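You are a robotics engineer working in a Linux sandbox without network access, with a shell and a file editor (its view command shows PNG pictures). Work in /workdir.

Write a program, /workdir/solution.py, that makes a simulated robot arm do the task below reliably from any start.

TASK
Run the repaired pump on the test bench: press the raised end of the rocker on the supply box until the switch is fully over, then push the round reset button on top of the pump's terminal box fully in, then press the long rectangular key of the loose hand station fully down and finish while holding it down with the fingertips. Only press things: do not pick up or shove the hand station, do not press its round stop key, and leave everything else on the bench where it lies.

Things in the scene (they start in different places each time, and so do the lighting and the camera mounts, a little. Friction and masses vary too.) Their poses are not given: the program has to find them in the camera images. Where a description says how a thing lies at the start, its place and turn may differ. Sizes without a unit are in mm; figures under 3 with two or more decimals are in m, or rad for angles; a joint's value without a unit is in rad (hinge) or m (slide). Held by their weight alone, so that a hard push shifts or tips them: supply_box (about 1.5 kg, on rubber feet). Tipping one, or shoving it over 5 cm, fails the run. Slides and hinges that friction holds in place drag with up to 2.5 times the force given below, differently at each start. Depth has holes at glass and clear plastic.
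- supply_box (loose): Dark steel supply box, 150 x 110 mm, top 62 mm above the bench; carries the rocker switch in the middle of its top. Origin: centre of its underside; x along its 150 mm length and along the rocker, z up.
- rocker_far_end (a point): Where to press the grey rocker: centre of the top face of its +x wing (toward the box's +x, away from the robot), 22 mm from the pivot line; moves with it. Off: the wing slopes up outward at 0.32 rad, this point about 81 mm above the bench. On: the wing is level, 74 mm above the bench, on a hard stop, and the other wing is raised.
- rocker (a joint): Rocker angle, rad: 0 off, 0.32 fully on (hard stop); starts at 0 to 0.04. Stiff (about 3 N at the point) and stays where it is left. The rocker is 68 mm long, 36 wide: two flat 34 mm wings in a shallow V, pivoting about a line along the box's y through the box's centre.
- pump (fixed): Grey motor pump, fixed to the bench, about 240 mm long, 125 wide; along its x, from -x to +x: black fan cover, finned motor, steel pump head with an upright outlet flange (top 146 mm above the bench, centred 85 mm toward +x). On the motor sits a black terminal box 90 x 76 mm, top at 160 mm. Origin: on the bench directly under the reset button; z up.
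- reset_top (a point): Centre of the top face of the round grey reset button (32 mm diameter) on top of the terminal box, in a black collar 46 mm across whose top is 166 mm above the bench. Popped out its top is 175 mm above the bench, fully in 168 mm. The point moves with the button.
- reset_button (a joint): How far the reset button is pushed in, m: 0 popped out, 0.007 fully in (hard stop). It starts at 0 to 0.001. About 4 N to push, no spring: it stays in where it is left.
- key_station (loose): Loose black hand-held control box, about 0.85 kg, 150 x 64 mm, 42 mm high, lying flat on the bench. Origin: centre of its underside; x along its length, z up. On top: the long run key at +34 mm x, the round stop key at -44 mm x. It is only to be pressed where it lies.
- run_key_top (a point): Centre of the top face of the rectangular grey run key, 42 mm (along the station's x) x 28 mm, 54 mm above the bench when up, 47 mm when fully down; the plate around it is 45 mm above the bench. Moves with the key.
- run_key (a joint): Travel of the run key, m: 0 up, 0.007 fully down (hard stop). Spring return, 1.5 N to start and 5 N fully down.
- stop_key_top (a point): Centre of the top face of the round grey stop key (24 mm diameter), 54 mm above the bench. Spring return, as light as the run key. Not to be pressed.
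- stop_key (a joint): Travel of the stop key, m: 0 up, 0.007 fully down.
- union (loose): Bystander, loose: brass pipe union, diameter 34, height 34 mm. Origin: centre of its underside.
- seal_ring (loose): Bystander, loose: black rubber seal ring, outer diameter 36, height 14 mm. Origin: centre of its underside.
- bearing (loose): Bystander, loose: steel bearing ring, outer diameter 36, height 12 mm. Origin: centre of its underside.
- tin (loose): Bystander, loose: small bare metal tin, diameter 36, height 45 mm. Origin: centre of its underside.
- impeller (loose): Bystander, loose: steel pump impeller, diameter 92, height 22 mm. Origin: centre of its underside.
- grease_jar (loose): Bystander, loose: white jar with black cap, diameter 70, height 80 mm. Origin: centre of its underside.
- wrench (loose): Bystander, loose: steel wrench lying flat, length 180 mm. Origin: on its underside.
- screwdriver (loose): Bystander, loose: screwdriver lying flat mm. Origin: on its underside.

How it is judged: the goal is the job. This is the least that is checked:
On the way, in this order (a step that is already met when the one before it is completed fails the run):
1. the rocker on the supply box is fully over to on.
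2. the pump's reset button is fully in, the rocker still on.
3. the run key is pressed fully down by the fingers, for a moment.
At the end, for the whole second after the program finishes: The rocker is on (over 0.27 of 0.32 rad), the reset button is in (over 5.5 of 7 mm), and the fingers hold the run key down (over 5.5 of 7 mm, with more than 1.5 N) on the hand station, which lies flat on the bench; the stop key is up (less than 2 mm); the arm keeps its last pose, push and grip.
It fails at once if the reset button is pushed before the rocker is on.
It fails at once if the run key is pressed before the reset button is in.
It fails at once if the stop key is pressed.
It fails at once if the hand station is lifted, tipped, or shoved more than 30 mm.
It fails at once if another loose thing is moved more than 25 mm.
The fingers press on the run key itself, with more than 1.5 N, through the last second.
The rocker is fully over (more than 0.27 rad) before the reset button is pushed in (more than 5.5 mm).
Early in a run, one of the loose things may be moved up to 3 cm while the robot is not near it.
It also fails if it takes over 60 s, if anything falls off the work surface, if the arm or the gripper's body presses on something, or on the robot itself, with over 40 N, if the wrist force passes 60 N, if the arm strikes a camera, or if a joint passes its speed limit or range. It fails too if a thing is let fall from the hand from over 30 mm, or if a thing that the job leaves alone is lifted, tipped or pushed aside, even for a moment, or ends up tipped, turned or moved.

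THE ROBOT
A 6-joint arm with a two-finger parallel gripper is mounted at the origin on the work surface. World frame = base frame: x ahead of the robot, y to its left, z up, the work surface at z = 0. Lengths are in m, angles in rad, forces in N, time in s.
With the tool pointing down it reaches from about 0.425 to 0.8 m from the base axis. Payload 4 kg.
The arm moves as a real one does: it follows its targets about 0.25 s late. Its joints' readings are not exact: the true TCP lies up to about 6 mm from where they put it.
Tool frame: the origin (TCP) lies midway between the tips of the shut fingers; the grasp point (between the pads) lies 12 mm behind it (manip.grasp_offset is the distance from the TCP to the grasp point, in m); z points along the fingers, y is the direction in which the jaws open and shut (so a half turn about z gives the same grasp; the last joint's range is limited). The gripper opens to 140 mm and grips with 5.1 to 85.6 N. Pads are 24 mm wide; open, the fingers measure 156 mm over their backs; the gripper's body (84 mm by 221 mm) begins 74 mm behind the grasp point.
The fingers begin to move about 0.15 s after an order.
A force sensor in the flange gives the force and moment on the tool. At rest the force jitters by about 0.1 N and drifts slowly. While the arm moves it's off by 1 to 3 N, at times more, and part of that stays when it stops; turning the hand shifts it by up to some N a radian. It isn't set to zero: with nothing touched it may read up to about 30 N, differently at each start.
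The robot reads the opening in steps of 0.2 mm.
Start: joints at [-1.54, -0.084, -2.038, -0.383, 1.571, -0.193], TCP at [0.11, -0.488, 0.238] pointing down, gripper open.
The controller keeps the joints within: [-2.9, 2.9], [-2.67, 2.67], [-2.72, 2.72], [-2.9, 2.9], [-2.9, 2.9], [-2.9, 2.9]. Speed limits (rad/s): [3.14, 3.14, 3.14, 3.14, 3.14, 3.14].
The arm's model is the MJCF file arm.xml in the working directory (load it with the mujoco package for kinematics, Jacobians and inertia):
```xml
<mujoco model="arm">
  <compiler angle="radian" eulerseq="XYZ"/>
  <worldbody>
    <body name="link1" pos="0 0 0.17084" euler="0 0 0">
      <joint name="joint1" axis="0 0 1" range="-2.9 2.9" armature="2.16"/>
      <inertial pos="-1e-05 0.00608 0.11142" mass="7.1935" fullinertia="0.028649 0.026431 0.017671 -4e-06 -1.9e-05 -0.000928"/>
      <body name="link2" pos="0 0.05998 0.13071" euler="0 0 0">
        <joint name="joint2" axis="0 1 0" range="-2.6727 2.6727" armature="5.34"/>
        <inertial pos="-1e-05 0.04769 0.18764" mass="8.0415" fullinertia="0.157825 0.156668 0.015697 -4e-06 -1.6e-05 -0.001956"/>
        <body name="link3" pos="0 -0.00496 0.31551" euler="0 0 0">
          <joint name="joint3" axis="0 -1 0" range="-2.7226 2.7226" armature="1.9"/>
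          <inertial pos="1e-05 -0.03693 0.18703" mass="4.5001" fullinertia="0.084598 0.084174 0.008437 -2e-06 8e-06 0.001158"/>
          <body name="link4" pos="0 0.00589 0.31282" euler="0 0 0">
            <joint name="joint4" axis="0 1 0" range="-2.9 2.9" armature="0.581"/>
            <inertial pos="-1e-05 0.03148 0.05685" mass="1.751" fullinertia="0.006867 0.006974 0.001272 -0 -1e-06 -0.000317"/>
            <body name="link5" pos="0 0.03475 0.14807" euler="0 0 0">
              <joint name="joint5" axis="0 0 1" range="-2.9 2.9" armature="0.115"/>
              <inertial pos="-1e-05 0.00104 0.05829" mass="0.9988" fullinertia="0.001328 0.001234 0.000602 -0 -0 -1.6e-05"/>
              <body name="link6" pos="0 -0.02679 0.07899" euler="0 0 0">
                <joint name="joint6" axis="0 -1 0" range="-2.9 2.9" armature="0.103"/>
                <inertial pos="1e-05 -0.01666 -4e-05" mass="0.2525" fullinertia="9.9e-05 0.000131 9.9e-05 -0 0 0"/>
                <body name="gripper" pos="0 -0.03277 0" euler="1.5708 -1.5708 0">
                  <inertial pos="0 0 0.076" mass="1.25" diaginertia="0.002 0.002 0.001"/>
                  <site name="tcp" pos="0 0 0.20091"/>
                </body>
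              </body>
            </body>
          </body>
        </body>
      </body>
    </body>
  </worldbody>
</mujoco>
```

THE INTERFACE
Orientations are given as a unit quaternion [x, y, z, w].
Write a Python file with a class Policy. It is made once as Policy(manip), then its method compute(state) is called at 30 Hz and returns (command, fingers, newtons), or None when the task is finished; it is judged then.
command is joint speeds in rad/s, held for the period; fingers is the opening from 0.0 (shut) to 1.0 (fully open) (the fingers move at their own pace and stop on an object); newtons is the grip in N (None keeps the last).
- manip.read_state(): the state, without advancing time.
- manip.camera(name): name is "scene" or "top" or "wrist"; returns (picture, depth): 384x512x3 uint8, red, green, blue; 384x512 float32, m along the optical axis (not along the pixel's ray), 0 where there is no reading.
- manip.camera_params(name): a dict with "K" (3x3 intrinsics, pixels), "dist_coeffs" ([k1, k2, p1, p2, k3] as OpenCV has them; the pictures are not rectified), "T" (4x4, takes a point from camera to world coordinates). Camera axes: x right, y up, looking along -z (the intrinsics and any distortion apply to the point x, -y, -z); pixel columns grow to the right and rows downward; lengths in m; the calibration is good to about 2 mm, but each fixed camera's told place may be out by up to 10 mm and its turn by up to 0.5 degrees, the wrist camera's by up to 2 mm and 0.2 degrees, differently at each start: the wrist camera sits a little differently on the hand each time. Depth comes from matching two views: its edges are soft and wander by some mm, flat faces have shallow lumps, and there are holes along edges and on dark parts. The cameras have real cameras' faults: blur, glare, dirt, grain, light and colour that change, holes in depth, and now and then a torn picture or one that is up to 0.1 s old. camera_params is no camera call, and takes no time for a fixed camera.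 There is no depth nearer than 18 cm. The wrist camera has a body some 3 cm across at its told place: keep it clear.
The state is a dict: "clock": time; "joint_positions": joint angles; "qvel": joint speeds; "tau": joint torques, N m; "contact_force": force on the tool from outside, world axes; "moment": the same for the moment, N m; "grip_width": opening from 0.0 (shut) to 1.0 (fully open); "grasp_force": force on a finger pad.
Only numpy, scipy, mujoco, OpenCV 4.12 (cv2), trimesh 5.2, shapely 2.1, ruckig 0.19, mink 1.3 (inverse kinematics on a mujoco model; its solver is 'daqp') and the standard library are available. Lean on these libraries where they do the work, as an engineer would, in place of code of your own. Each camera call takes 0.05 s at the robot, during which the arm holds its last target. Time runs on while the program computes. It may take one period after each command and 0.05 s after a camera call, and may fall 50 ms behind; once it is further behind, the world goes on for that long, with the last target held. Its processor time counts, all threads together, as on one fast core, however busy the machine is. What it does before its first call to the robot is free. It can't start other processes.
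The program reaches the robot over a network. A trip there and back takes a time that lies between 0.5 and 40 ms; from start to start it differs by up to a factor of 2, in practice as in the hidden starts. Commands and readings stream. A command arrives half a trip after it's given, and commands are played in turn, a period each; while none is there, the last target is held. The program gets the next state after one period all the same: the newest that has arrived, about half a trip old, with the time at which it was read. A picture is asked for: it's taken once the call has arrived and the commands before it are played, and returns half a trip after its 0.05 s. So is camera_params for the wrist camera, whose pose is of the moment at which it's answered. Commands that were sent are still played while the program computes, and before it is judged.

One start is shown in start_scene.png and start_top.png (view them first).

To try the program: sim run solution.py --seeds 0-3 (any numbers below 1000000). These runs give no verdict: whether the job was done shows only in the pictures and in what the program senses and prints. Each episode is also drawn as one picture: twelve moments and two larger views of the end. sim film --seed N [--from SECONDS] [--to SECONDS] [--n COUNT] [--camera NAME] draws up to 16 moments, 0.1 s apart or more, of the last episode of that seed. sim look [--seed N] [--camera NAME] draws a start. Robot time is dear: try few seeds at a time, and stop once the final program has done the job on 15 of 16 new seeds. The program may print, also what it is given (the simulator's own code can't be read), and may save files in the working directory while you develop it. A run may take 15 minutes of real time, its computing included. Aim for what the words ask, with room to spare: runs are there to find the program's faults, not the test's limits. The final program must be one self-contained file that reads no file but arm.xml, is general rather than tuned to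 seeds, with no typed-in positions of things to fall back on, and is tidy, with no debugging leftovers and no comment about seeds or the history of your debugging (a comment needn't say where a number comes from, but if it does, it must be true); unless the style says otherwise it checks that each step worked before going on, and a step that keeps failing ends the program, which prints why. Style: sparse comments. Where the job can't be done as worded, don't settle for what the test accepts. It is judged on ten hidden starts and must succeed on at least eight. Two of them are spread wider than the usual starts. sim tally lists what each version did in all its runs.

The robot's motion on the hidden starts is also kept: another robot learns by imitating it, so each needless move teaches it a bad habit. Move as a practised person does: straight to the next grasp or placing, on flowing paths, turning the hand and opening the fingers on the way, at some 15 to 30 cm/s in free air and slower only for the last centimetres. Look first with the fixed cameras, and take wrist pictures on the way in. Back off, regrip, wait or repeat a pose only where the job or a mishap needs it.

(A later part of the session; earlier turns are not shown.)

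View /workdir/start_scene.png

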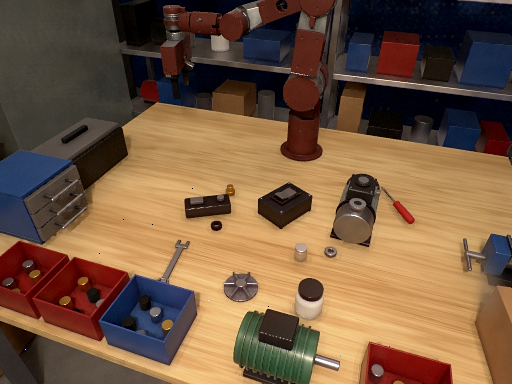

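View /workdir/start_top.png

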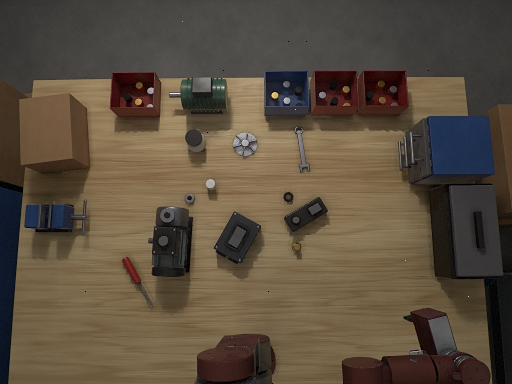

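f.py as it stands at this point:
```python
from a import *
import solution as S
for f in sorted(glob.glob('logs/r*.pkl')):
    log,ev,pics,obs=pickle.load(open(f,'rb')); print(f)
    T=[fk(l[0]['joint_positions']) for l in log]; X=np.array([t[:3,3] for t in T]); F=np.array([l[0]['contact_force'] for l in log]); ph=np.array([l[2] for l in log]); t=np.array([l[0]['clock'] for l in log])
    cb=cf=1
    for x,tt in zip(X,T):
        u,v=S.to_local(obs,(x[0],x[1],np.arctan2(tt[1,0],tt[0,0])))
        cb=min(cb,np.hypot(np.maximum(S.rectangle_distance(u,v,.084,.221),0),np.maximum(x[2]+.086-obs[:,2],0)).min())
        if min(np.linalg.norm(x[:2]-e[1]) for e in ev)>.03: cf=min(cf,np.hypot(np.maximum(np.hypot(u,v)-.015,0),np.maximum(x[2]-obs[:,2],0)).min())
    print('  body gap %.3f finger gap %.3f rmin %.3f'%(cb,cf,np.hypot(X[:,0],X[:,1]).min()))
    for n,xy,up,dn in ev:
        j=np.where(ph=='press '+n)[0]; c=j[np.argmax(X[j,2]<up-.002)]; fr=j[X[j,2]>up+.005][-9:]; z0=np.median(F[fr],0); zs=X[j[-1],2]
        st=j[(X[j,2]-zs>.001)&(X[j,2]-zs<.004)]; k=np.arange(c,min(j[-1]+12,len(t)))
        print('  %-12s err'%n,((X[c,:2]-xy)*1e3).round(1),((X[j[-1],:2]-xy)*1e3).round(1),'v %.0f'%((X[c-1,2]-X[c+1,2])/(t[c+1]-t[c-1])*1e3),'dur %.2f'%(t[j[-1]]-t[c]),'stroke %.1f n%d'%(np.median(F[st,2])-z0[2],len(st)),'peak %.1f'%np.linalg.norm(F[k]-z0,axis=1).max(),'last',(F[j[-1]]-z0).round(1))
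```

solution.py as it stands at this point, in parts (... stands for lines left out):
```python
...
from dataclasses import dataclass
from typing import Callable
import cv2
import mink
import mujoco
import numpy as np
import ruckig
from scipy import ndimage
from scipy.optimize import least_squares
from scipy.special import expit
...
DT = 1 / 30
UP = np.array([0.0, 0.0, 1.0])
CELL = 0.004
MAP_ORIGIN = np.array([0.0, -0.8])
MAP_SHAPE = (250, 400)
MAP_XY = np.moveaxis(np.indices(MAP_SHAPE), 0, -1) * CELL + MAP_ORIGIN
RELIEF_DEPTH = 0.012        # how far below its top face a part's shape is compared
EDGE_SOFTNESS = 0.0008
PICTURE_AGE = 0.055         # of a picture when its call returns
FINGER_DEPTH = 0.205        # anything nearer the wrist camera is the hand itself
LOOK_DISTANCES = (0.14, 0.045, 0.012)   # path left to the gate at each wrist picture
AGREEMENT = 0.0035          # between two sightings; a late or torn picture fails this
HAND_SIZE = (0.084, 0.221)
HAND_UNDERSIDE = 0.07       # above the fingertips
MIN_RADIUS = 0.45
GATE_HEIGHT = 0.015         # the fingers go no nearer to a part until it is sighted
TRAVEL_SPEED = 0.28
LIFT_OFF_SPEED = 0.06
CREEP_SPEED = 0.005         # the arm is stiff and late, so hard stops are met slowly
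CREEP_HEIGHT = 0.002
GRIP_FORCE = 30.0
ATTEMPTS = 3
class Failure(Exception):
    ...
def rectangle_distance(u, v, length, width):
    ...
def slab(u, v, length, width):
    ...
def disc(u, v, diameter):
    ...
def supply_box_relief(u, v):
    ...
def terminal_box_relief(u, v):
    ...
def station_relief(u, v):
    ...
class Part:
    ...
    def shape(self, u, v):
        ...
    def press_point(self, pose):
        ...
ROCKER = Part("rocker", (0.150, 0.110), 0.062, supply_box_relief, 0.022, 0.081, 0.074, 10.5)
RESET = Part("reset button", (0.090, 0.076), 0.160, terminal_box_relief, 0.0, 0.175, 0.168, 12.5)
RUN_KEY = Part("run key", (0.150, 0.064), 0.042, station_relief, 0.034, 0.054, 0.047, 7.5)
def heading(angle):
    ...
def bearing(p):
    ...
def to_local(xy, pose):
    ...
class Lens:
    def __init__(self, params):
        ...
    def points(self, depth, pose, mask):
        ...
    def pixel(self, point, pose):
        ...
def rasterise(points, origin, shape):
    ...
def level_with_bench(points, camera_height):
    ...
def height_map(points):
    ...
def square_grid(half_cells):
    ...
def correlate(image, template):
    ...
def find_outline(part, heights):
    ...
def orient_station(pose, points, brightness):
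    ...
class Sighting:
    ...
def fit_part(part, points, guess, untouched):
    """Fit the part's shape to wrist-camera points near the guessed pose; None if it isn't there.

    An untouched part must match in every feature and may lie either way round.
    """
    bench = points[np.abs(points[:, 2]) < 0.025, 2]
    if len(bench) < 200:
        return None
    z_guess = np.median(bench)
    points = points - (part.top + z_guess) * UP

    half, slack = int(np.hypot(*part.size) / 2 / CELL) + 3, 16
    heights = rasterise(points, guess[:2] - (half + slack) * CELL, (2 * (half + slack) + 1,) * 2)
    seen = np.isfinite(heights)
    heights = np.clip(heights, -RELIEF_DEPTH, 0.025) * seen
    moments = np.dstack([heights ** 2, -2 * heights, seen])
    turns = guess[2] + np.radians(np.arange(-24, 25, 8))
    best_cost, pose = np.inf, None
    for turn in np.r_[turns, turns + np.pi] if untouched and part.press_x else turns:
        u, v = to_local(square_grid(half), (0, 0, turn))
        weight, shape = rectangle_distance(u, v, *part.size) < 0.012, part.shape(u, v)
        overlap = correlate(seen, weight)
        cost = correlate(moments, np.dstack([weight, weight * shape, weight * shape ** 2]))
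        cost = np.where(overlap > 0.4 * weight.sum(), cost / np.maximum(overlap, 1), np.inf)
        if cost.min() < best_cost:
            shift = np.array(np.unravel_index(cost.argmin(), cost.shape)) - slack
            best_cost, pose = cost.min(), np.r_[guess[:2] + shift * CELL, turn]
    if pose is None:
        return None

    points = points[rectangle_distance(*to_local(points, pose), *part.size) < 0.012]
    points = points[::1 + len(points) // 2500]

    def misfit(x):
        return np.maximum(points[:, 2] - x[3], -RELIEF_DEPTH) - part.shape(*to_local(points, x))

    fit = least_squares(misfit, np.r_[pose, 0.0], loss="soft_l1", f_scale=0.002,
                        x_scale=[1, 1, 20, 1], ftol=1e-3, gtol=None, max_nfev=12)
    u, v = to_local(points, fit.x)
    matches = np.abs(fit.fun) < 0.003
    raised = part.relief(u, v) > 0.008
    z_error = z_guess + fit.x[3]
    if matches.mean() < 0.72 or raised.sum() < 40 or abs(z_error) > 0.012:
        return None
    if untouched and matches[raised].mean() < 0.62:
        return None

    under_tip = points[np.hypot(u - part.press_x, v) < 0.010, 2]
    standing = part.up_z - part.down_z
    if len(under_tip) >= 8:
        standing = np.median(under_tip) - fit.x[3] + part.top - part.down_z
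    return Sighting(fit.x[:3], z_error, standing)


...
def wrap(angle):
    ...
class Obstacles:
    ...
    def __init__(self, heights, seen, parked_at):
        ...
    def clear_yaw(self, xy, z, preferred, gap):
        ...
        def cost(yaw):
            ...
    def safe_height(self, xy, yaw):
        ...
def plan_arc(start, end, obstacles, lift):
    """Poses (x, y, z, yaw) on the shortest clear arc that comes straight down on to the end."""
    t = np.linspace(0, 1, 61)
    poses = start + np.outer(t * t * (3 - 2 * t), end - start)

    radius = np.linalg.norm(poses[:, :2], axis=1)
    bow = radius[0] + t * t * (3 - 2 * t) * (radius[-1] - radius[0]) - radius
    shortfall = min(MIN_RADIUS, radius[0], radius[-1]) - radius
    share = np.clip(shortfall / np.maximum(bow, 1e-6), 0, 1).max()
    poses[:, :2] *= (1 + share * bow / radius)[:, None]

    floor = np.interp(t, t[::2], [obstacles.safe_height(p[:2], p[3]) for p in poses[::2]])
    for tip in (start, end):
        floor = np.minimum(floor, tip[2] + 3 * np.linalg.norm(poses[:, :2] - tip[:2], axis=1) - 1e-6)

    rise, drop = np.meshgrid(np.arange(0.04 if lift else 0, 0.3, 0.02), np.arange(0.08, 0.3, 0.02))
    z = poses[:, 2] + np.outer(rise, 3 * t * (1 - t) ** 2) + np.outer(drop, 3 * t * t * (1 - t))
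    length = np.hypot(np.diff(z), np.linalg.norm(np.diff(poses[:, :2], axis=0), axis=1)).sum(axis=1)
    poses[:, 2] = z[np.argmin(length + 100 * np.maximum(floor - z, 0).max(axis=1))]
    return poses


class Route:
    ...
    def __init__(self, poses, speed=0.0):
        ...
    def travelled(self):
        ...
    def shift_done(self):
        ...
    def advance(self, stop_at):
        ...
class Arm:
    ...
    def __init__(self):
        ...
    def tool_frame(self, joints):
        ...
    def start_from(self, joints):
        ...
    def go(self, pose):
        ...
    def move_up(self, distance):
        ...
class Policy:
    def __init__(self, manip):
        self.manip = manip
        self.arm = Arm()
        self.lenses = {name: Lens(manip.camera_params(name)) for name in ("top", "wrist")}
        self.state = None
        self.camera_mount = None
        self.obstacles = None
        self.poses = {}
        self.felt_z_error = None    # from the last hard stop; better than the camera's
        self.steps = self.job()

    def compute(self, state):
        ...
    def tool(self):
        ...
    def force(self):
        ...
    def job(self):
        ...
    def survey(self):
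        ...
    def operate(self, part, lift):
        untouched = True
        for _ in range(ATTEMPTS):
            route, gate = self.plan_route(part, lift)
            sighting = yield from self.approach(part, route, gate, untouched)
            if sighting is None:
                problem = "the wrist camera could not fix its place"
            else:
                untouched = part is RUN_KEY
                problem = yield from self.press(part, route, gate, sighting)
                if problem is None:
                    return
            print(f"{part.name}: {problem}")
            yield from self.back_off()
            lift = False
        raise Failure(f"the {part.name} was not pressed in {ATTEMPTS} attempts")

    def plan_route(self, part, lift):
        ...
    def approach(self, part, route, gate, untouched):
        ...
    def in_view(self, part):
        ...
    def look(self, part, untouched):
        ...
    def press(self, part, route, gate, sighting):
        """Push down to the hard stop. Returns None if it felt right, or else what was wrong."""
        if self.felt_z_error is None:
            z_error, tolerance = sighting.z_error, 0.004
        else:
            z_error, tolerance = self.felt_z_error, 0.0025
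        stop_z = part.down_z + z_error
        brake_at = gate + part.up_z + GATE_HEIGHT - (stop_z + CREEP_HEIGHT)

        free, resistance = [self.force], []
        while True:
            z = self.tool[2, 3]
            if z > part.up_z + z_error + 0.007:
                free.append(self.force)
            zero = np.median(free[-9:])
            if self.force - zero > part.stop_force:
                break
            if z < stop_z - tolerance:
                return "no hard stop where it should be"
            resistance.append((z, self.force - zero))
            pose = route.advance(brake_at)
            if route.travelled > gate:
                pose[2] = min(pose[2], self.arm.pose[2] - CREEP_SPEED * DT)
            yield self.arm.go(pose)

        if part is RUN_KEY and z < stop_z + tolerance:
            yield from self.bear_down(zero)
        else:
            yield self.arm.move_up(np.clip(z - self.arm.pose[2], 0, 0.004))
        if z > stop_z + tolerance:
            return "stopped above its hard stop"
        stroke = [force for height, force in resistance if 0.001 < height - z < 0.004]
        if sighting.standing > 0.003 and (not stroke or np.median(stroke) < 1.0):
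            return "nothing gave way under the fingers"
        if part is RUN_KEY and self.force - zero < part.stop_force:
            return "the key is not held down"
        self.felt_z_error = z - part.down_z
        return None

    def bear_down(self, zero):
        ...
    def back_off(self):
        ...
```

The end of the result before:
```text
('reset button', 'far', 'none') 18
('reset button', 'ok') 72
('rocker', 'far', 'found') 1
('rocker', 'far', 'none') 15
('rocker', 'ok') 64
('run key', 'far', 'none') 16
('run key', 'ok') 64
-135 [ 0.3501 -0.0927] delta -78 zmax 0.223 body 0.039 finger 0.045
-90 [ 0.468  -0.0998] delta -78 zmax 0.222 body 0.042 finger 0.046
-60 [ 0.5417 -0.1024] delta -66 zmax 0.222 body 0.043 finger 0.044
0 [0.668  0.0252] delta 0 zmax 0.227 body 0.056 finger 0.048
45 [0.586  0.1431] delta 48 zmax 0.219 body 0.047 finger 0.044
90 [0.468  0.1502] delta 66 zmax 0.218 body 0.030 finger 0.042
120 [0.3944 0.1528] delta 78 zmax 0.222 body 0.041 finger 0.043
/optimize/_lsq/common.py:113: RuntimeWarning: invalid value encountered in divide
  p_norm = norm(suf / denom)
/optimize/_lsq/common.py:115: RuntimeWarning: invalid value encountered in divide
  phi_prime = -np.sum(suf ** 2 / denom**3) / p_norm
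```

```bash
cd /workdir; python - <<'E'
s=open('solution.py').read()
def rep(a,b):
    global s
    assert s.count(a)==1,a
    s=s.replace(a,b)
rep('''    points = points[::1 + len(points) // 2500]
''','''    if (np.abs(points[:, 2]) < 0.006).sum() < 300:
        return None
    points = points[::1 + len(points) // 2500]
''')
rep("if z < stop_z - tolerance:","if z < stop_z - tolerance or self.arm.pose[2] < stop_z - 0.012:")
open('solution.py','w').write(s)
E
cat > fault.py <<'E'

_B2=Policy
class Policy(_B2):
    def __init__(s,m):
        super().__init__(m); s.n={}; s.mode=None
    def plan_route(s,part,lift):
        s.n[part]=s.n.get(part,0)+1
        if s.mode is None:
            s.mode=int(s.poses[ROCKER][1]>0); print('mode',s.mode)
            o=s.obstacles; f=o.clear_yaw
            o.clear_yaw=lambda xy,z,p,g: f(xy,z,bearing(xy)+(1.4 if s.mode else -1.4) if (g>.04 and z<.06) else p,g)
        return super().plan_route(part,lift)
    def look(s,part,u):
        keep=s.poses[part].copy(); r=super().look(part,u)
        if r is not None and s.n[part]==1 and s.mode==0:
            if part is ROCKER: r.pose[:2]-=.042*heading(r.pose[2])
            if part is RESET: r.pose[:2]+=.038*heading(r.pose[2])
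            if part is RUN_KEY: return None
        return r
    def press(s,part,*a):
        r=yield from super().press(part,*a)
        return 'injected doubt' if s.mode==1 and s.n[part]==1 else r
E
cat solution.py hook.py fault.py > dev.py; rm logs/r*; sim run dev.py --seeds 4-5; python f.py
```

```text
seed 4: ran (24.41 s)
  peaks (forces smoothed over 0.04 s; joint_speed as a share of its limit): {'wrist_N': 22.94, 'joint_speed': 0.32}
  printed:
    mode 1
    0.62 rocker at [0.549 0.379] delta -0 len 1.05 zmax 0.242
       look 4.28 left 0.096 ([1.0, -1.4], -4.6, 5.3)
       look 4.55 left 0.045 ([0.6, -2.4], -5.0, 5.9)
       pressed 6.15 None -3.9
    rocker: injected doubt
    6.92 rocker at [0.55  0.376] delta 0 len 0.07 zmax 0.169
       look 6.95 left 0.074 ([-0.6, -1.6], -5.4, -0.2)
       look 7.34 left 0.044 ([-0.7, -1.5], -4.6, -0.3)
       pressed 9.00 None -4.0
    9.00 reset button at [ 0.648 -0.02 ] delta 0 len 0.50 zmax 0.233
       look 10.57 left 0.107 ([4.8, -2.4], -5.7, 5.8)
       look 10.89 left 0.039 ([4.0, -1.8], -5.5, 5.9)
       pressed 12.82 None -4.1
    reset button: injected doubt
    13.58 reset button at [ 0.652 -0.022] delta 0 len 0.07 zmax 0.263
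       look 13.62 left 0.073 ([0.1, -0.3], -6.4, 0.4)
       look 14.01 left 0.043 ([0.1, -0.2], -5.6, 0.3)
       pressed 15.80 None -4.2
    15.80 run key at [ 0.533 -0.373] delta 80 len 0.47 zmax 0.230
       look 17.40 left 0.071 ([0.5, -2.1], -5.6, 6.3)
       look 17.67 left 0.028 ([0.6, -1.4], -5.3, 6.1)
       pressed 19.67 None -4.2
    run key: injected doubt
    20.43 run key at [ 0.534 -0.375] delta 80 len 0.07 zmax 0.140
       look 20.47 left 0.071 ([0.8, 0.3], 5.6, 6.6)
       look 20.87 left 0.041 ([0.7, 0.5], -5.2, 6.7)
       look 21.13 left 0.011 ([0.6, 0.5], -5.3, 6.5)
       pressed 23.10 None -4.2
    logs/r16814_23888.pkl
seed 5: ran (23.13 s)
  peaks (forces smoothed over 0.04 s; joint_speed as a share of its limit): {'wrist_N': 24.94, 'joint_speed': 0.39}
  printed:
    mode 0
    0.61 rocker at [ 0.426 -0.247] delta -0 len 0.44 zmax 0.238
       look 2.04 left 0.113 ([0.3, 0.1], -2.1, 5.9)
       look 2.37 left 0.043 ([-0.9, 0.2], -2.3, 6.4)
       pressed 4.33 nothing gave way under the fingers None
    rocker: nothing gave way under the fingers
    5.09 rocker at [ 0.384 -0.239] delta 2 len 0.07 zmax 0.170
       look 5.12 left 0.075 ([42.0, -6.8], -2.8, 7.4)
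       look 5.53 left 0.044 ([42.1, -6.9], -3.4, 6.9)
       pressed 7.22 None -3.0
    7.22 reset button at [0.6   0.232] delta -0 len 0.61 zmax 0.247
       look 9.26 left 0.086 ([0.9, 3.7], -4.2, 5.8)
       look 9.53 left 0.038 ([0.0, 1.0], -4.3, 6.2)
       pressed 11.82 no hard stop where it should be -3.0
    reset button: no hard stop where it should be
    12.58 reset button at [0.564 0.244] delta -2 len 0.07 zmax 0.260
       look 12.62 left 0.071 ([36.6, -10.7], -5.4, 6.0)
       look 13.01 left 0.041 ([36.3, -10.4], -4.7, 6.1)
       pressed 15.27 None -4.1
    15.27 run key at [ 0.488 -0.036] delta -80 len 0.40 zmax 0.230
       look 16.40 left 0.134 ([-4.3, -3.6], -4.4, 7.2)
       look 16.83 left 0.038 ([-4.3, -3.3], -4.4, 7.3)
       look 17.10 left 0.009 ([-4.1, -1.9], -3.0, 7.0)
       look 17.36 left 0.000 ([-4.4, -2.0], -3.1, 7.0)
       look 17.62 left 0.000 ([-4.5, -2.1], -3.3, 7.1)
       look 17.88 left 0.000 ([-4.5, -2.1], -3.4, 7.2)
       look 18.14 left 0.000 ([-4.4, -2.2], -3.4, 7.0)
       look 18.41 left 0.000 ([-4.4, -2.1], -3.4, 6.8)
    run key: the wrist camera could not fix its place
    19.44 run key at [ 0.488 -0.036] delta -80 len 0.10 zmax 0.168
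       look 19.48 left 0.099 ([-4.4, -2.1], -4.2, 6.9)
       look 20.00 left 0.041 ([-4.4, -2.2], -3.0, 7.1)
       pressed 21.82 None -3.2
    logs/r16815_23890.pkl
seed 4 drawn, picture: /workdir/pics/film_26_4.png
seed 5 drawn, picture: /workdir/pics/film_26_5.png
2 run
logs/r16814_23888.pkl
  body gap 0.074 finger gap 0.046 rmin 0.451
  rocker       err [-1.  -0.8] [ 0.1 -1.1] v 42 dur 3.68 stroke 3.1 n22 peak 21.4 last [-9.1 -5.8 11.3]
  rocker       err [-0.3  0.7] [0.8 0.4] v 42 dur 3.68 stroke 3.1 n22 peak 21.4 last [-9.1 -5.8 11.3]
  reset button err [0.2 0.9] [ 1.  -0.5] v 37 dur 4.12 stroke 6.1 n26 peak 23.3 last [-13.9   2.3  13.3]
  reset button err [0.1 1.1] [ 0.9 -0.3] v 37 dur 4.12 stroke 6.1 n26 peak 23.3 last [-13.9   2.3  13.3]
  run key      err [0.6 0.5] [ 1.9 -0.5] v 51 dur 4.73 stroke 3.5 n23 peak 18.2 last [-6.1  5.9 12.7]
  run key      err [-0.  0.] [ 1.3 -1. ] v 51 dur 4.73 stroke 3.5 n23 peak 18.2 last [-6.1  5.9 12.7]
logs/r16815_23890.pkl
  body gap 0.072 finger gap 0.052 rmin 0.451
  rocker       err [ 0.4 -0.3] [42.9 -7.5] v 33 dur 3.73 stroke 1.0 n23 peak 27.3 last [-1.6  2.5 12.6]
  rocker       err [-41.7   6.6] [ 0.9 -0.6] v 33 dur 3.73 stroke 1.0 n23 peak 27.3 last [-1.6  2.5 12.6]
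  reset button err [ 0.3 -0.3] [37.6 -9.9] v 36 dur 4.58 stroke 5.7 n30 peak 20.3 last [-12.9  -3.3  13.9]
  reset button err [-36.   10.1] [1.3 0.5] v 36 dur 4.58 stroke 5.7 n30 peak 20.3 last [-12.9  -3.3  13.9]
  run key      err [ 0.5 -0.3] [ 2.1 -0.9] v 54 dur 1.10 stroke 4.4 n9 peak 15.2 last [-5.3  0.6 14.2]
```

```bash
cd /workdir; python - <<'E'
s=open('solution.py').read()
def rep(a,b):
    global s
    assert s.count(a)==1,a
    s=s.replace(a,b)
rep('''                if problem is None:
                    return
''','''                if problem is None:
                    print(f"{part.name}: on its hard stop")
                    return
''')
rep('''    poses = start + np.outer(t * t * (3 - 2 * t), end - start)

''','''    ease = t * t * (3 - 2 * t)
    poses = start + np.outer(ease, end - start)

    # Bow outward only as far as is needed to keep off the arm's own base.
''')
rep("radius[0] + t * t * (3 - 2 * t) * (","radius[0] + ease * (")
rep('''    rise, drop = np''','''    # The height is a cubic Bezier curve; try its two handle lengths.
    rise, drop = np''')
rep('''    moments = np.dstack''','''    # Mean squared height difference over the seen cells, for every shift at once.
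    moments = np.dstack''')
rep("        self.poses = {}\n","        self.poses = {}             # x, y and turn of each part\n")
open('solution.py','w').write(s)
E
sed -n '1,48p;365,600p' solution.py; sim run solution.py --seeds 100-107 | grep -v drawn
```

```text
"""Start the pump: rocker on, reset button in, then hold the hand station's run key down.

The top camera gives a first pose of each part. Wrist depth pictures taken on the way in
refine it, and each press is made with the shut fingertips and confirmed by feel.
"""
from dataclasses import dataclass
from typing import Callable

import cv2
import mink
import mujoco
import numpy as np
import ruckig
from scipy import ndimage
from scipy.optimize import least_squares
from scipy.special import expit

cv2.setNumThreads(1)

DT = 1 / 30
UP = np.array([0.0, 0.0, 1.0])

CELL = 0.004
MAP_ORIGIN = np.array([0.0, -0.8])
MAP_SHAPE = (250, 400)
MAP_XY = np.moveaxis(np.indices(MAP_SHAPE), 0, -1) * CELL + MAP_ORIGIN
RELIEF_DEPTH = 0.012        # how far below its top face a part's shape is compared
EDGE_SOFTNESS = 0.0008

PICTURE_AGE = 0.055         # of a picture when its call returns
FINGER_DEPTH = 0.205        # anything nearer the wrist camera is the hand itself
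LOOK_DISTANCES = (0.14, 0.045, 0.012)   # path left to the gate at each wrist picture
AGREEMENT = 0.0035          # between two sightings; a late or torn picture fails this

HAND_SIZE = (0.084, 0.221)
HAND_UNDERSIDE = 0.07       # above the fingertips
MIN_RADIUS = 0.45
GATE_HEIGHT = 0.015         # the fingers go no nearer to a part until it is sighted
TRAVEL_SPEED = 0.28
LIFT_OFF_SPEED = 0.06
CREEP_SPEED = 0.005         # the arm is stiff and late, so hard stops are met slowly
CREEP_HEIGHT = 0.002
GRIP_FORCE = 30.0
ATTEMPTS = 3


class Failure(Exception):
    pass


class Arm:
    """Turns tool-down poses (x, y, z, yaw) into joint speeds."""

    def __init__(self):
        self.model = mujoco.MjModel.from_xml_path("arm.xml")
        self.data = mujoco.MjData(self.model)
        self.target = mink.Configuration(self.model)
        self.task = mink.FrameTask("tcp", "site", position_cost=1.0, orientation_cost=0.3)
        speeds = {self.model.joint(i).name: 2.0 for i in range(self.model.njnt)}
        self.limits = [mink.ConfigurationLimit(self.model, min_distance_from_limits=0.03),
                       mink.VelocityLimit(self.model, speeds)]
        self.pose = None

    def tool_frame(self, joints):
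        self.data.qpos[:] = joints
        mujoco.mj_kinematics(self.model, self.data)
        frame = np.eye(4)
        frame[:3, :3] = self.data.site("tcp").xmat.reshape(3, 3)
        frame[:3, 3] = self.data.site("tcp").xpos
        return frame

    def start_from(self, joints):
        self.target.update(np.array(joints))
        frame = self.tool_frame(joints)
        self.pose = np.r_[frame[:3, 3], bearing(frame[:3, 0])]

    def go(self, pose):
        self.pose = np.array(pose)
        rotation = mink.SO3.from_z_radians(pose[3]) @ mink.SO3.from_x_radians(np.pi)
        self.task.set_target(mink.SE3.from_rotation_and_translation(rotation, self.pose[:3]))
        speeds = mink.solve_ik(self.target, [self.task], DT, "daqp", damping=1e-5, limits=self.limits)
        self.target.integrate_inplace(speeds, DT)
        return speeds

    def move_up(self, distance):
        return self.go(self.pose + [0, 0, distance, 0])


# ---------------------------------------------------------------- the job

class Policy:
    def __init__(self, manip):
        self.manip = manip
        self.arm = Arm()
        self.lenses = {name: Lens(manip.camera_params(name)) for name in ("top", "wrist")}
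        self.state = None
        self.camera_mount = None
        self.obstacles = None
        self.poses = {}             # x, y and turn of each part
        self.felt_z_error = None    # from the last hard stop; better than the camera's
        self.steps = self.job()

    def compute(self, state):
        self.state = state
        try:
            return next(self.steps), 0.0, GRIP_FORCE
        except StopIteration:
            return None
        except Failure as reason:
            print(f"Giving up: {reason}")
            return None

    @property
    def tool(self):
        return self.arm.tool_frame(self.state["joint_positions"])

    @property
    def force(self):
        return self.state["contact_force"][2]

    def job(self):
        self.camera_mount = np.linalg.inv(self.tool) @ self.manip.camera_params("wrist")["T"]
        # The arm shifts by some mm on its first move, so level the hand and let it settle
        # during the first look, and only then take the readings as the starting target.
        self.arm.start_from(self.state["joint_positions"])
        yield from [self.arm.go(self.arm.pose) / 4] * 4
        settled_at = self.state["clock"] + 0.45
        self.survey()
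        while self.state["clock"] < settled_at:
            yield np.zeros(6)
        self.arm.start_from(self.state["joint_positions"])

        yield from self.operate(ROCKER, lift=False)
        yield from self.operate(RESET, lift=True)
        yield from self.operate(RUN_KEY, lift=True)

    def survey(self):
        for _ in range(2 * ATTEMPTS):
            camera = np.array(self.manip.camera_params("top")["T"])
            picture, depth = self.manip.camera("top")
            points = level_with_bench(self.lenses["top"].points(depth, camera, depth > 0), camera[2, 3])
            heights, seen = height_map(points)
            self.poses = {part: find_outline(part, heights) for part in (ROCKER, RESET, RUN_KEY)}
            missing = [part.name for part, pose in self.poses.items() if pose is None]
            if not missing:
                break
        else:
            raise Failure(f"the top camera does not show the {' or the '.join(missing)}")

        box = self.poses[ROCKER]
        if heading(box[2]) @ box[:2] < 0:
            box[2] += np.pi
        self.poses[RUN_KEY] = orient_station(self.poses[RUN_KEY], points, picture[depth > 0].mean(axis=1))
        self.obstacles = Obstacles(heights, seen, self.tool[:2, 3])

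    def operate(self, part, lift):
        untouched = True
        for _ in range(ATTEMPTS):
            route, gate = self.plan_route(part, lift)
            sighting = yield from self.approach(part, route, gate, untouched)
            if sighting is None:
                problem = "the wrist camera could not fix its place"
            else:
                untouched = part is RUN_KEY
                problem = yield from self.press(part, route, gate, sighting)
                if problem is None:
                    print(f"{part.name}: on its hard stop")
                    return
            print(f"{part.name}: {problem}")
            yield from self.back_off()
            lift = False
        raise Failure(f"the {part.name} was not pressed in {ATTEMPTS} attempts")

    def plan_route(self, part, lift):
        """A route down through the press point, and the distance along it to the gate."""
        start = self.arm.pose
        xy = part.press_point(self.poses[part])
        carried_yaw = start[3] + wrap(bearing(xy) - bearing(start))
        end = np.r_[xy, part.up_z + GATE_HEIGHT, self.obstacles.clear_yaw(xy, part.down_z, carried_yaw, 0.05)]
        if lift:
            poses = [start, *plan_arc(start + [0, 0, 0.012, 0], end, self.obstacles, lift)]
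        else:
            poses = plan_arc(start, end, self.obstacles, lift)
        route = Route([*poses, end - [0, 0, 0.05, 0]], LIFT_OFF_SPEED if lift else 0.0)
        return route, route.marks[-2]

    def approach(self, part, route, gate, untouched):
        """Travel until two wrist pictures agree on the part's place; returns the sighting or None."""
        end = route.poses[-1]
        looks = list(LOOK_DISTANCES)
        places = []
        last_look, spare_looks = -np.inf, 5
        while True:
            yield self.arm.go(route.advance(gate))
            left = gate - route.travelled
            if self.state["clock"] < last_look + 0.25:
                continue
            if looks and left < looks[0] and self.in_view(part):
                looks.pop(0)
            elif left > 0.001:
                continue
            elif spare_looks:
                spare_looks -= 1
            else:
                return None

            last_look = self.state["clock"]
            sighting = self.look(part, untouched)
            if sighting is None:
                continue
            self.poses[part] = sighting.pose
            xy = part.press_point(sighting.pose)
            place = np.r_[xy, sighting.z_error]
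            confirmed = any(np.linalg.norm(place - earlier) < AGREEMENT for earlier in places)
            places.append(place)
            yaw = self.obstacles.clear_yaw(xy, part.down_z, end[3] + route.shift[2], 0.025)
            route.shift = np.r_[xy - end[:2], yaw - end[3]]
            if confirmed:
                while not route.shift_done:
                    yield self.arm.go(route.advance(gate))
                return sighting

    def in_view(self, part):
        point = np.r_[part.press_point(self.poses[part]), part.up_z]
        camera = self.tool @ self.camera_mount
        column, row = self.lenses["wrist"].pixel(point, camera)
        return 50 < column < 462 and 40 < row < 285 and camera[2, 3] - part.up_z > FINGER_DEPTH + 0.01

    def look(self, part, untouched):
        before = self.state
        depth = self.manip.camera("wrist")[1]
        after = self.manip.read_state()
        share = np.clip(1 - PICTURE_AGE / max(after["clock"] - before["clock"], 1e-3), 0, 1)
        joints = (1 - share) * before["joint_positions"] + share * after["joint_positions"]

        usable = np.zeros(depth.shape, bool)
        usable[::2, ::2] = depth[::2, ::2] > FINGER_DEPTH
        points = self.lenses["wrist"].points(depth, self.arm.tool_frame(joints) @ self.camera_mount, usable)
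        return fit_part(part, points, self.poses[part], untouched)

    def press(self, part, route, gate, sighting):
        """Push down to the hard stop. Returns None if it felt right, or else what was wrong."""
        if self.felt_z_error is None:
            z_error, tolerance = sighting.z_error, 0.004
        else:
            z_error, tolerance = self.felt_z_error, 0.0025
        stop_z = part.down_z + z_error
        brake_at = gate + part.up_z + GATE_HEIGHT - (stop_z + CREEP_HEIGHT)

        free, resistance = [self.force], []
        while True:
            z = self.tool[2, 3]
            if z > part.up_z + z_error + 0.007:
                free.append(self.force)
            zero = np.median(free[-9:])
            if self.force - zero > part.stop_force:
                break
            if z < stop_z - tolerance or self.arm.pose[2] < stop_z - 0.012:
                return "no hard stop where it should be"
            resistance.append((z, self.force - zero))
            pose = route.advance(brake_at)
            if route.travelled > gate:
                pose[2] = min(pose[2], self.arm.pose[2] - CREEP_SPEED * DT)
            yield self.arm.go(pose)

        if part is RUN_KEY and z < stop_z + tolerance:
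            yield from self.bear_down(zero)
        else:
            yield self.arm.move_up(np.clip(z - self.arm.pose[2], 0, 0.004))
        if z > stop_z + tolerance:
            return "stopped above its hard stop"
        stroke = [force for height, force in resistance if 0.001 < height - z < 0.004]
        if sighting.standing > 0.003 and (not stroke or np.median(stroke) < 1.0):
            return "nothing gave way under the fingers"
        if part is RUN_KEY and self.force - zero < part.stop_force:
            return "the key is not held down"
        self.felt_z_error = z - part.down_z
        return None

    def bear_down(self, zero):
        """Let the arm catch up with its target, easing the push into a firm but modest range."""
        for _ in range(round(0.5 / DT)):
            push = self.force - zero
            yield self.arm.move_up(2e-5 * (push - np.clip(push, 10.0, 16.0)))
seed 100: ran (13.79 s)
  peaks (forces smoothed over 0.04 s; joint_speed as a share of its limit): {'wrist_N': 22.07, 'joint_speed': 0.19}
  printed:
    rocker: on its hard stop
    reset button: on its hard stop
    run key: on its hard stop
seed 101: ran (13.87 s)
  peaks (forces smoothed over 0.04 s; joint_speed as a share of its limit): {'wrist_N': 24.63, 'joint_speed': 0.21}
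  printed:
    rocker: on its hard stop
    reset button: on its hard stop
    run key: on its hard stop
seed 102: ran (14.51 s)
  peaks (forces smoothed over 0.04 s; joint_speed as a share of its limit): {'wrist_N': 21.96, 'joint_speed': 0.19}
  printed:
    rocker: on its hard stop
    reset button: on its hard stop
    run key: on its hard stop
seed 103: ran (12.8 s)
  peaks (forces smoothed over 0.04 s; joint_speed as a share of its limit): {'wrist_N': 25.12, 'joint_speed': 0.2}
  printed:
    rocker: on its hard stop
    reset button: on its hard stop
    run key: on its hard stop
seed 104: ran (16.89 s)
  peaks (forces smoothed over 0.04 s; joint_speed as a share of its limit): {'wrist_N': 23.53, 'joint_speed': 0.31}
  printed:
    rocker: on its hard stop
    reset button: on its hard stop
    run key: on its hard stop
seed 105: ran (15.32 s)
  peaks (forces smoothed over 0.04 s; joint_speed as a share of its limit): {'wrist_N': 21.17, 'joint_speed': 0.24}
  printed:
    rocker: on its hard stop
    reset button: on its hard stop
    run key: on its hard stop
seed 106: ran (14.64 s)
  peaks (forces smoothed over 0.04 s; joint_speed as a share of its limit): {'wrist_N': 20.23, 'joint_speed': 0.19}
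  printed:
    rocker: on its hard stop
    reset button: on its hard stop
    run key: on its hard stop
seed 107: ran (12.56 s)
  peaks (forces smoothed over 0.04 s; joint_speed as a share of its limit): {'wrist_N': 22.43, 'joint_speed': 0.19}
  printed:
    rocker: on its hard stop
    reset button: on its hard stop
    run key: on its hard stop
8 run
```

```bash
cd /workdir; sim run solution.py --seeds 108-115 | grep -v drawn; sim tally; python - <<'E'
import cv2,glob,numpy as np
ims=[cv2.resize(cv2.imread(glob.glob(f'pics/film_*_{s}.png')[0])[675:],(680,255),interpolation=cv2.INTER_AREA) for s in range(100,116)]
ims+=[ims[0]*0]*2
cv2.imwrite('w.png',np.vstack([np.hstack(ims[i:i+3]) for i in range(0,18,3)]))
E
```

View /workdir/w.png

```text
seed 108: ran (12.76 s)
  peaks (forces smoothed over 0.04 s; joint_speed as a share of its limit): {'wrist_N': 22.13, 'joint_speed': 0.2}
  printed:
    rocker: on its hard stop
    reset button: on its hard stop
    run key: on its hard stop
seed 109: ran (15.38 s)
  peaks (forces smoothed over 0.04 s; joint_speed as a share of its limit): {'wrist_N': 18.66, 'joint_speed': 0.18}
  printed:
    rocker: on its hard stop
    reset button: on its hard stop
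    run key: on its hard stop
seed 110: ran (14.5 s)
  peaks (forces smoothed over 0.04 s; joint_speed as a share of its limit): {'wrist_N': 23.75, 'joint_speed': 0.2}
  printed:
    rocker: on its hard stop
    reset button: on its hard stop
    run key: on its hard stop
seed 111: ran (13.17 s)
  peaks (forces smoothed over 0.04 s; joint_speed as a share of its limit): {'wrist_N': 26.46, 'joint_speed': 0.24}
  printed:
    rocker: on its hard stop
    reset button: on its hard stop
    run key: on its hard stop
seed 112: ran (17.75 s)
  peaks (forces smoothed over 0.04 s; joint_speed as a share of its limit): {'wrist_N': 21.04, 'joint_speed': 0.21}
  printed:
    rocker: on its hard stop
    reset button: on its hard stop
    run key: on its hard stop
seed 113: ran (16.4 s)
  peaks (forces smoothed over 0.04 s; joint_speed as a share of its limit): {'wrist_N': 24.89, 'joint_speed': 0.2}
  printed:
    rocker: on its hard stop
    reset button: on its hard stop
    run key: on its hard stop
seed 114: ran (14.92 s)
  peaks (forces smoothed over 0.04 s; joint_speed as a share of its limit): {'wrist_N': 20.99, 'joint_speed': 0.24}
  printed:
    rocker: on its hard stop
    reset button: on its hard stop
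    run key: on its hard stop
seed 115: ran (15.65 s)
  peaks (forces smoothed over 0.04 s; joint_speed as a share of its limit): {'wrist_N': 24.48, 'joint_speed': 0.2}
  printed:
    rocker: on its hard stop
    reset button: on its hard stop
    run key: on its hard stop
8 run
version 1, grab.py: 8 runs, on seeds 0-7; peak wrist force 0 N, highest fall 0 mm, largest shift of a thing to be left alone 0 mm
version 2, probe.py: 4 runs, on seeds 0-3; peak wrist force 60 N, highest fall 0 mm, largest shift of a thing to be left alone 4 mm
version 3, dev.py: 4 runs, on seeds 0-3; peak wrist force 23 N, highest fall 0 mm, largest shift of a thing to be left alone 1 mm
version 4, dev.py: 8 runs, on seeds 4-11; peak wrist force 28 N, highest fall 0 mm, largest shift of a thing to be left alone 2 mm
version 5, dev.py: 2 runs, on seeds 4-5; peak wrist force 25 N, highest fall 0 mm, largest shift of a thing to be left alone 2 mm
version 6, solution.py as it stands: 16 runs, on seeds 100-115; peak wrist force 26 N, highest fall 0 mm, largest shift of a thing to be left alone 2 mm
```

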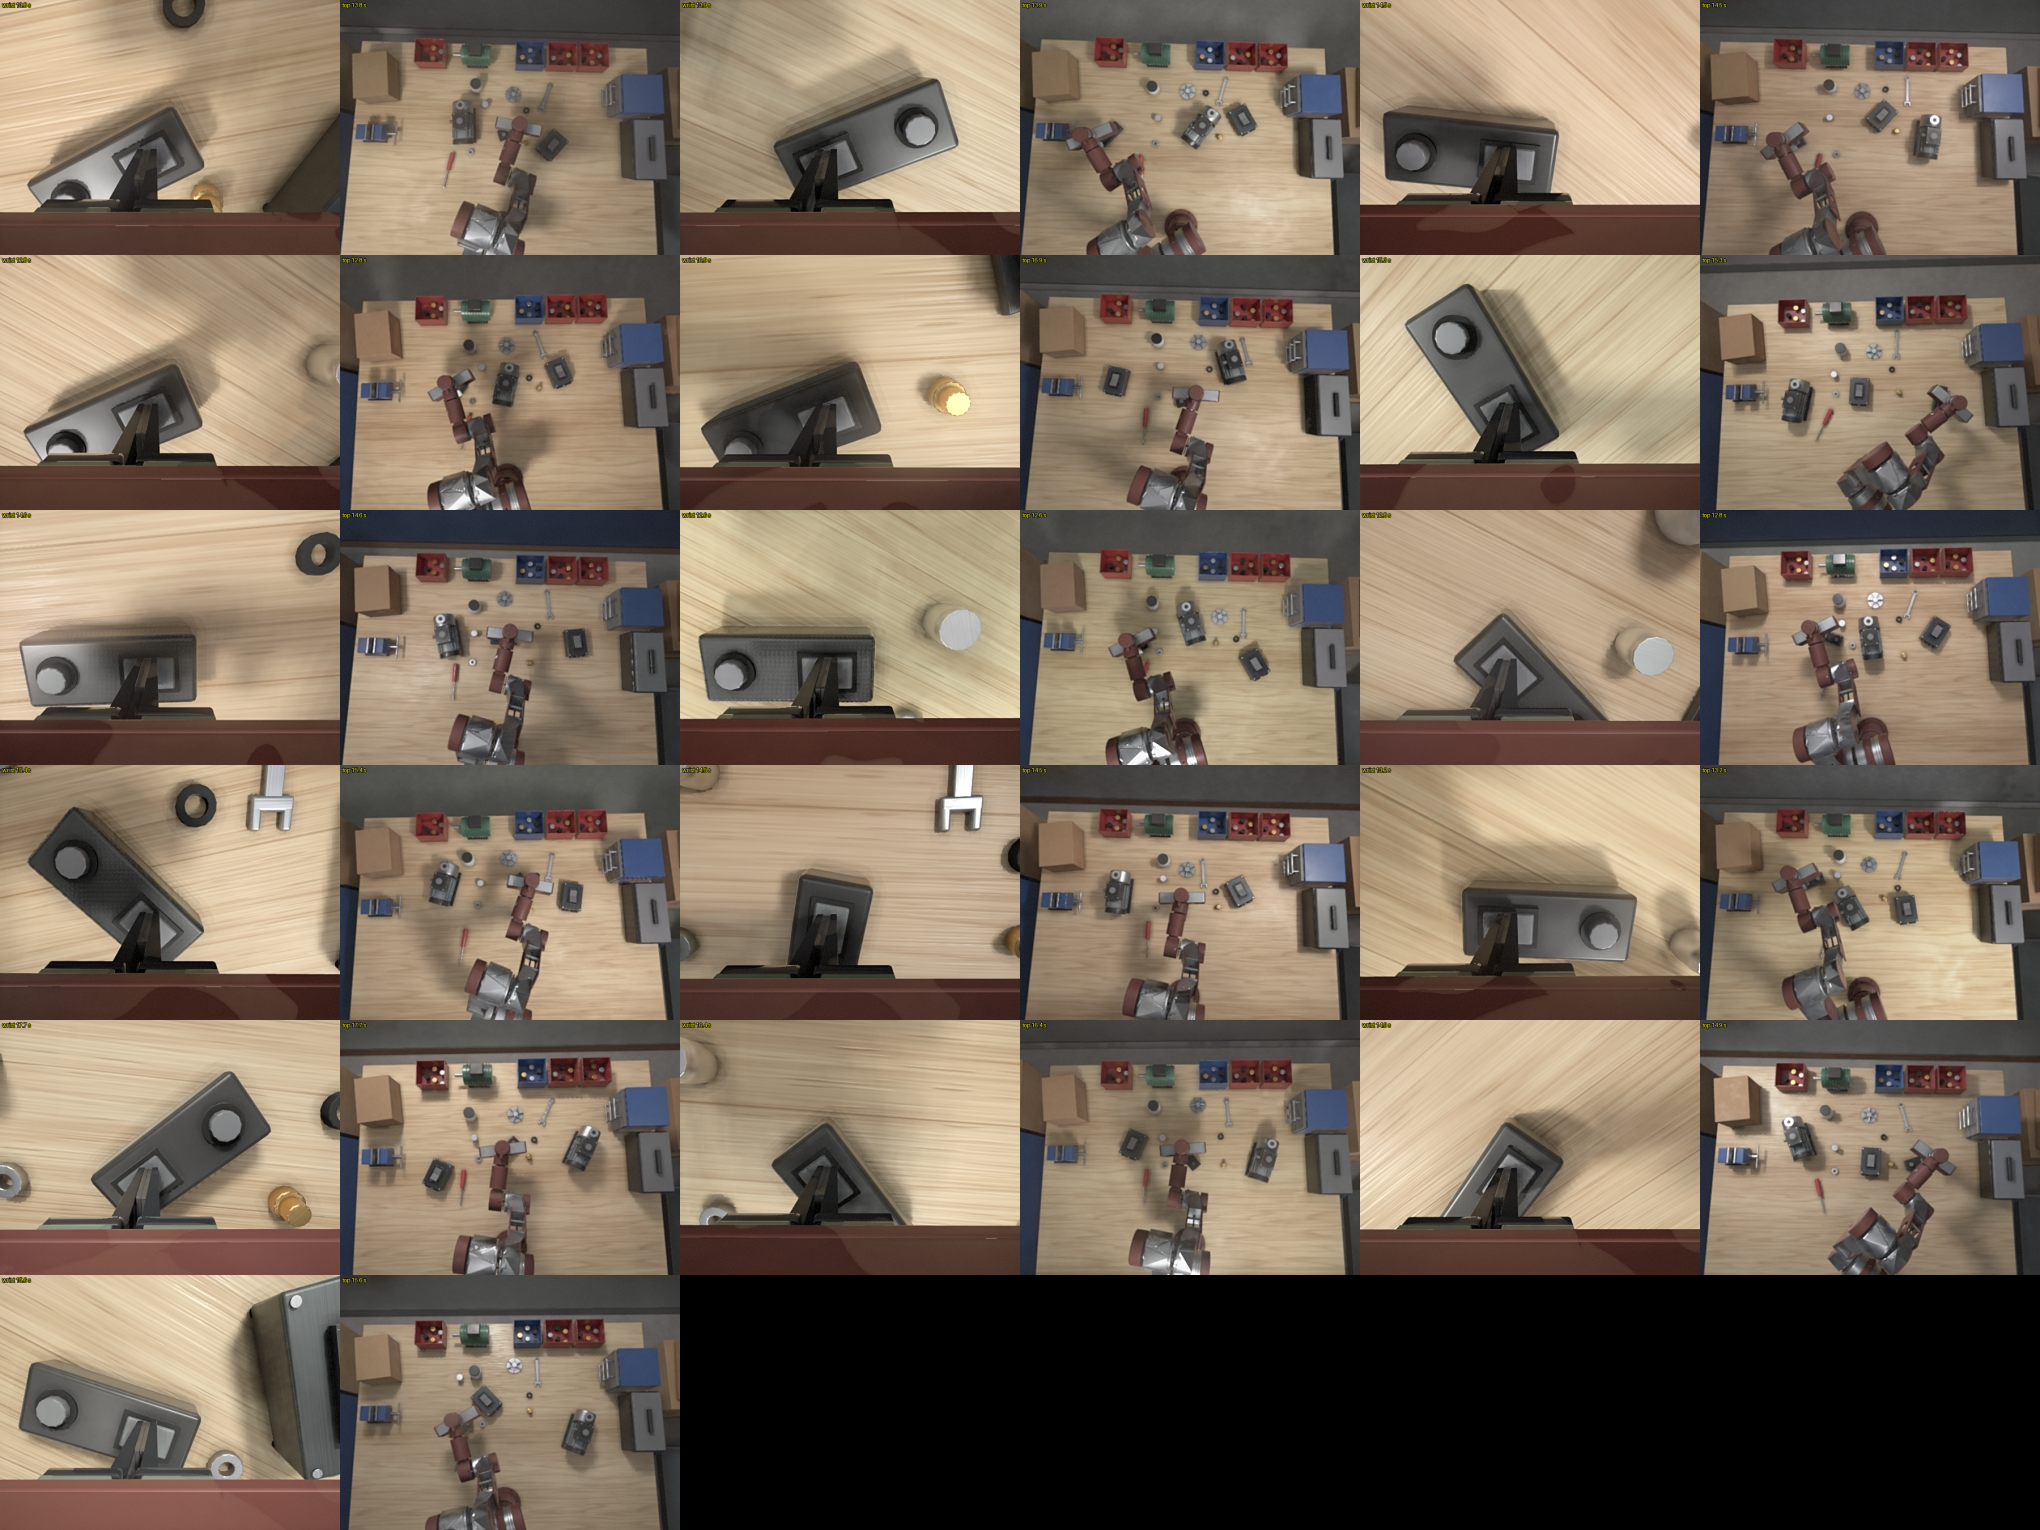

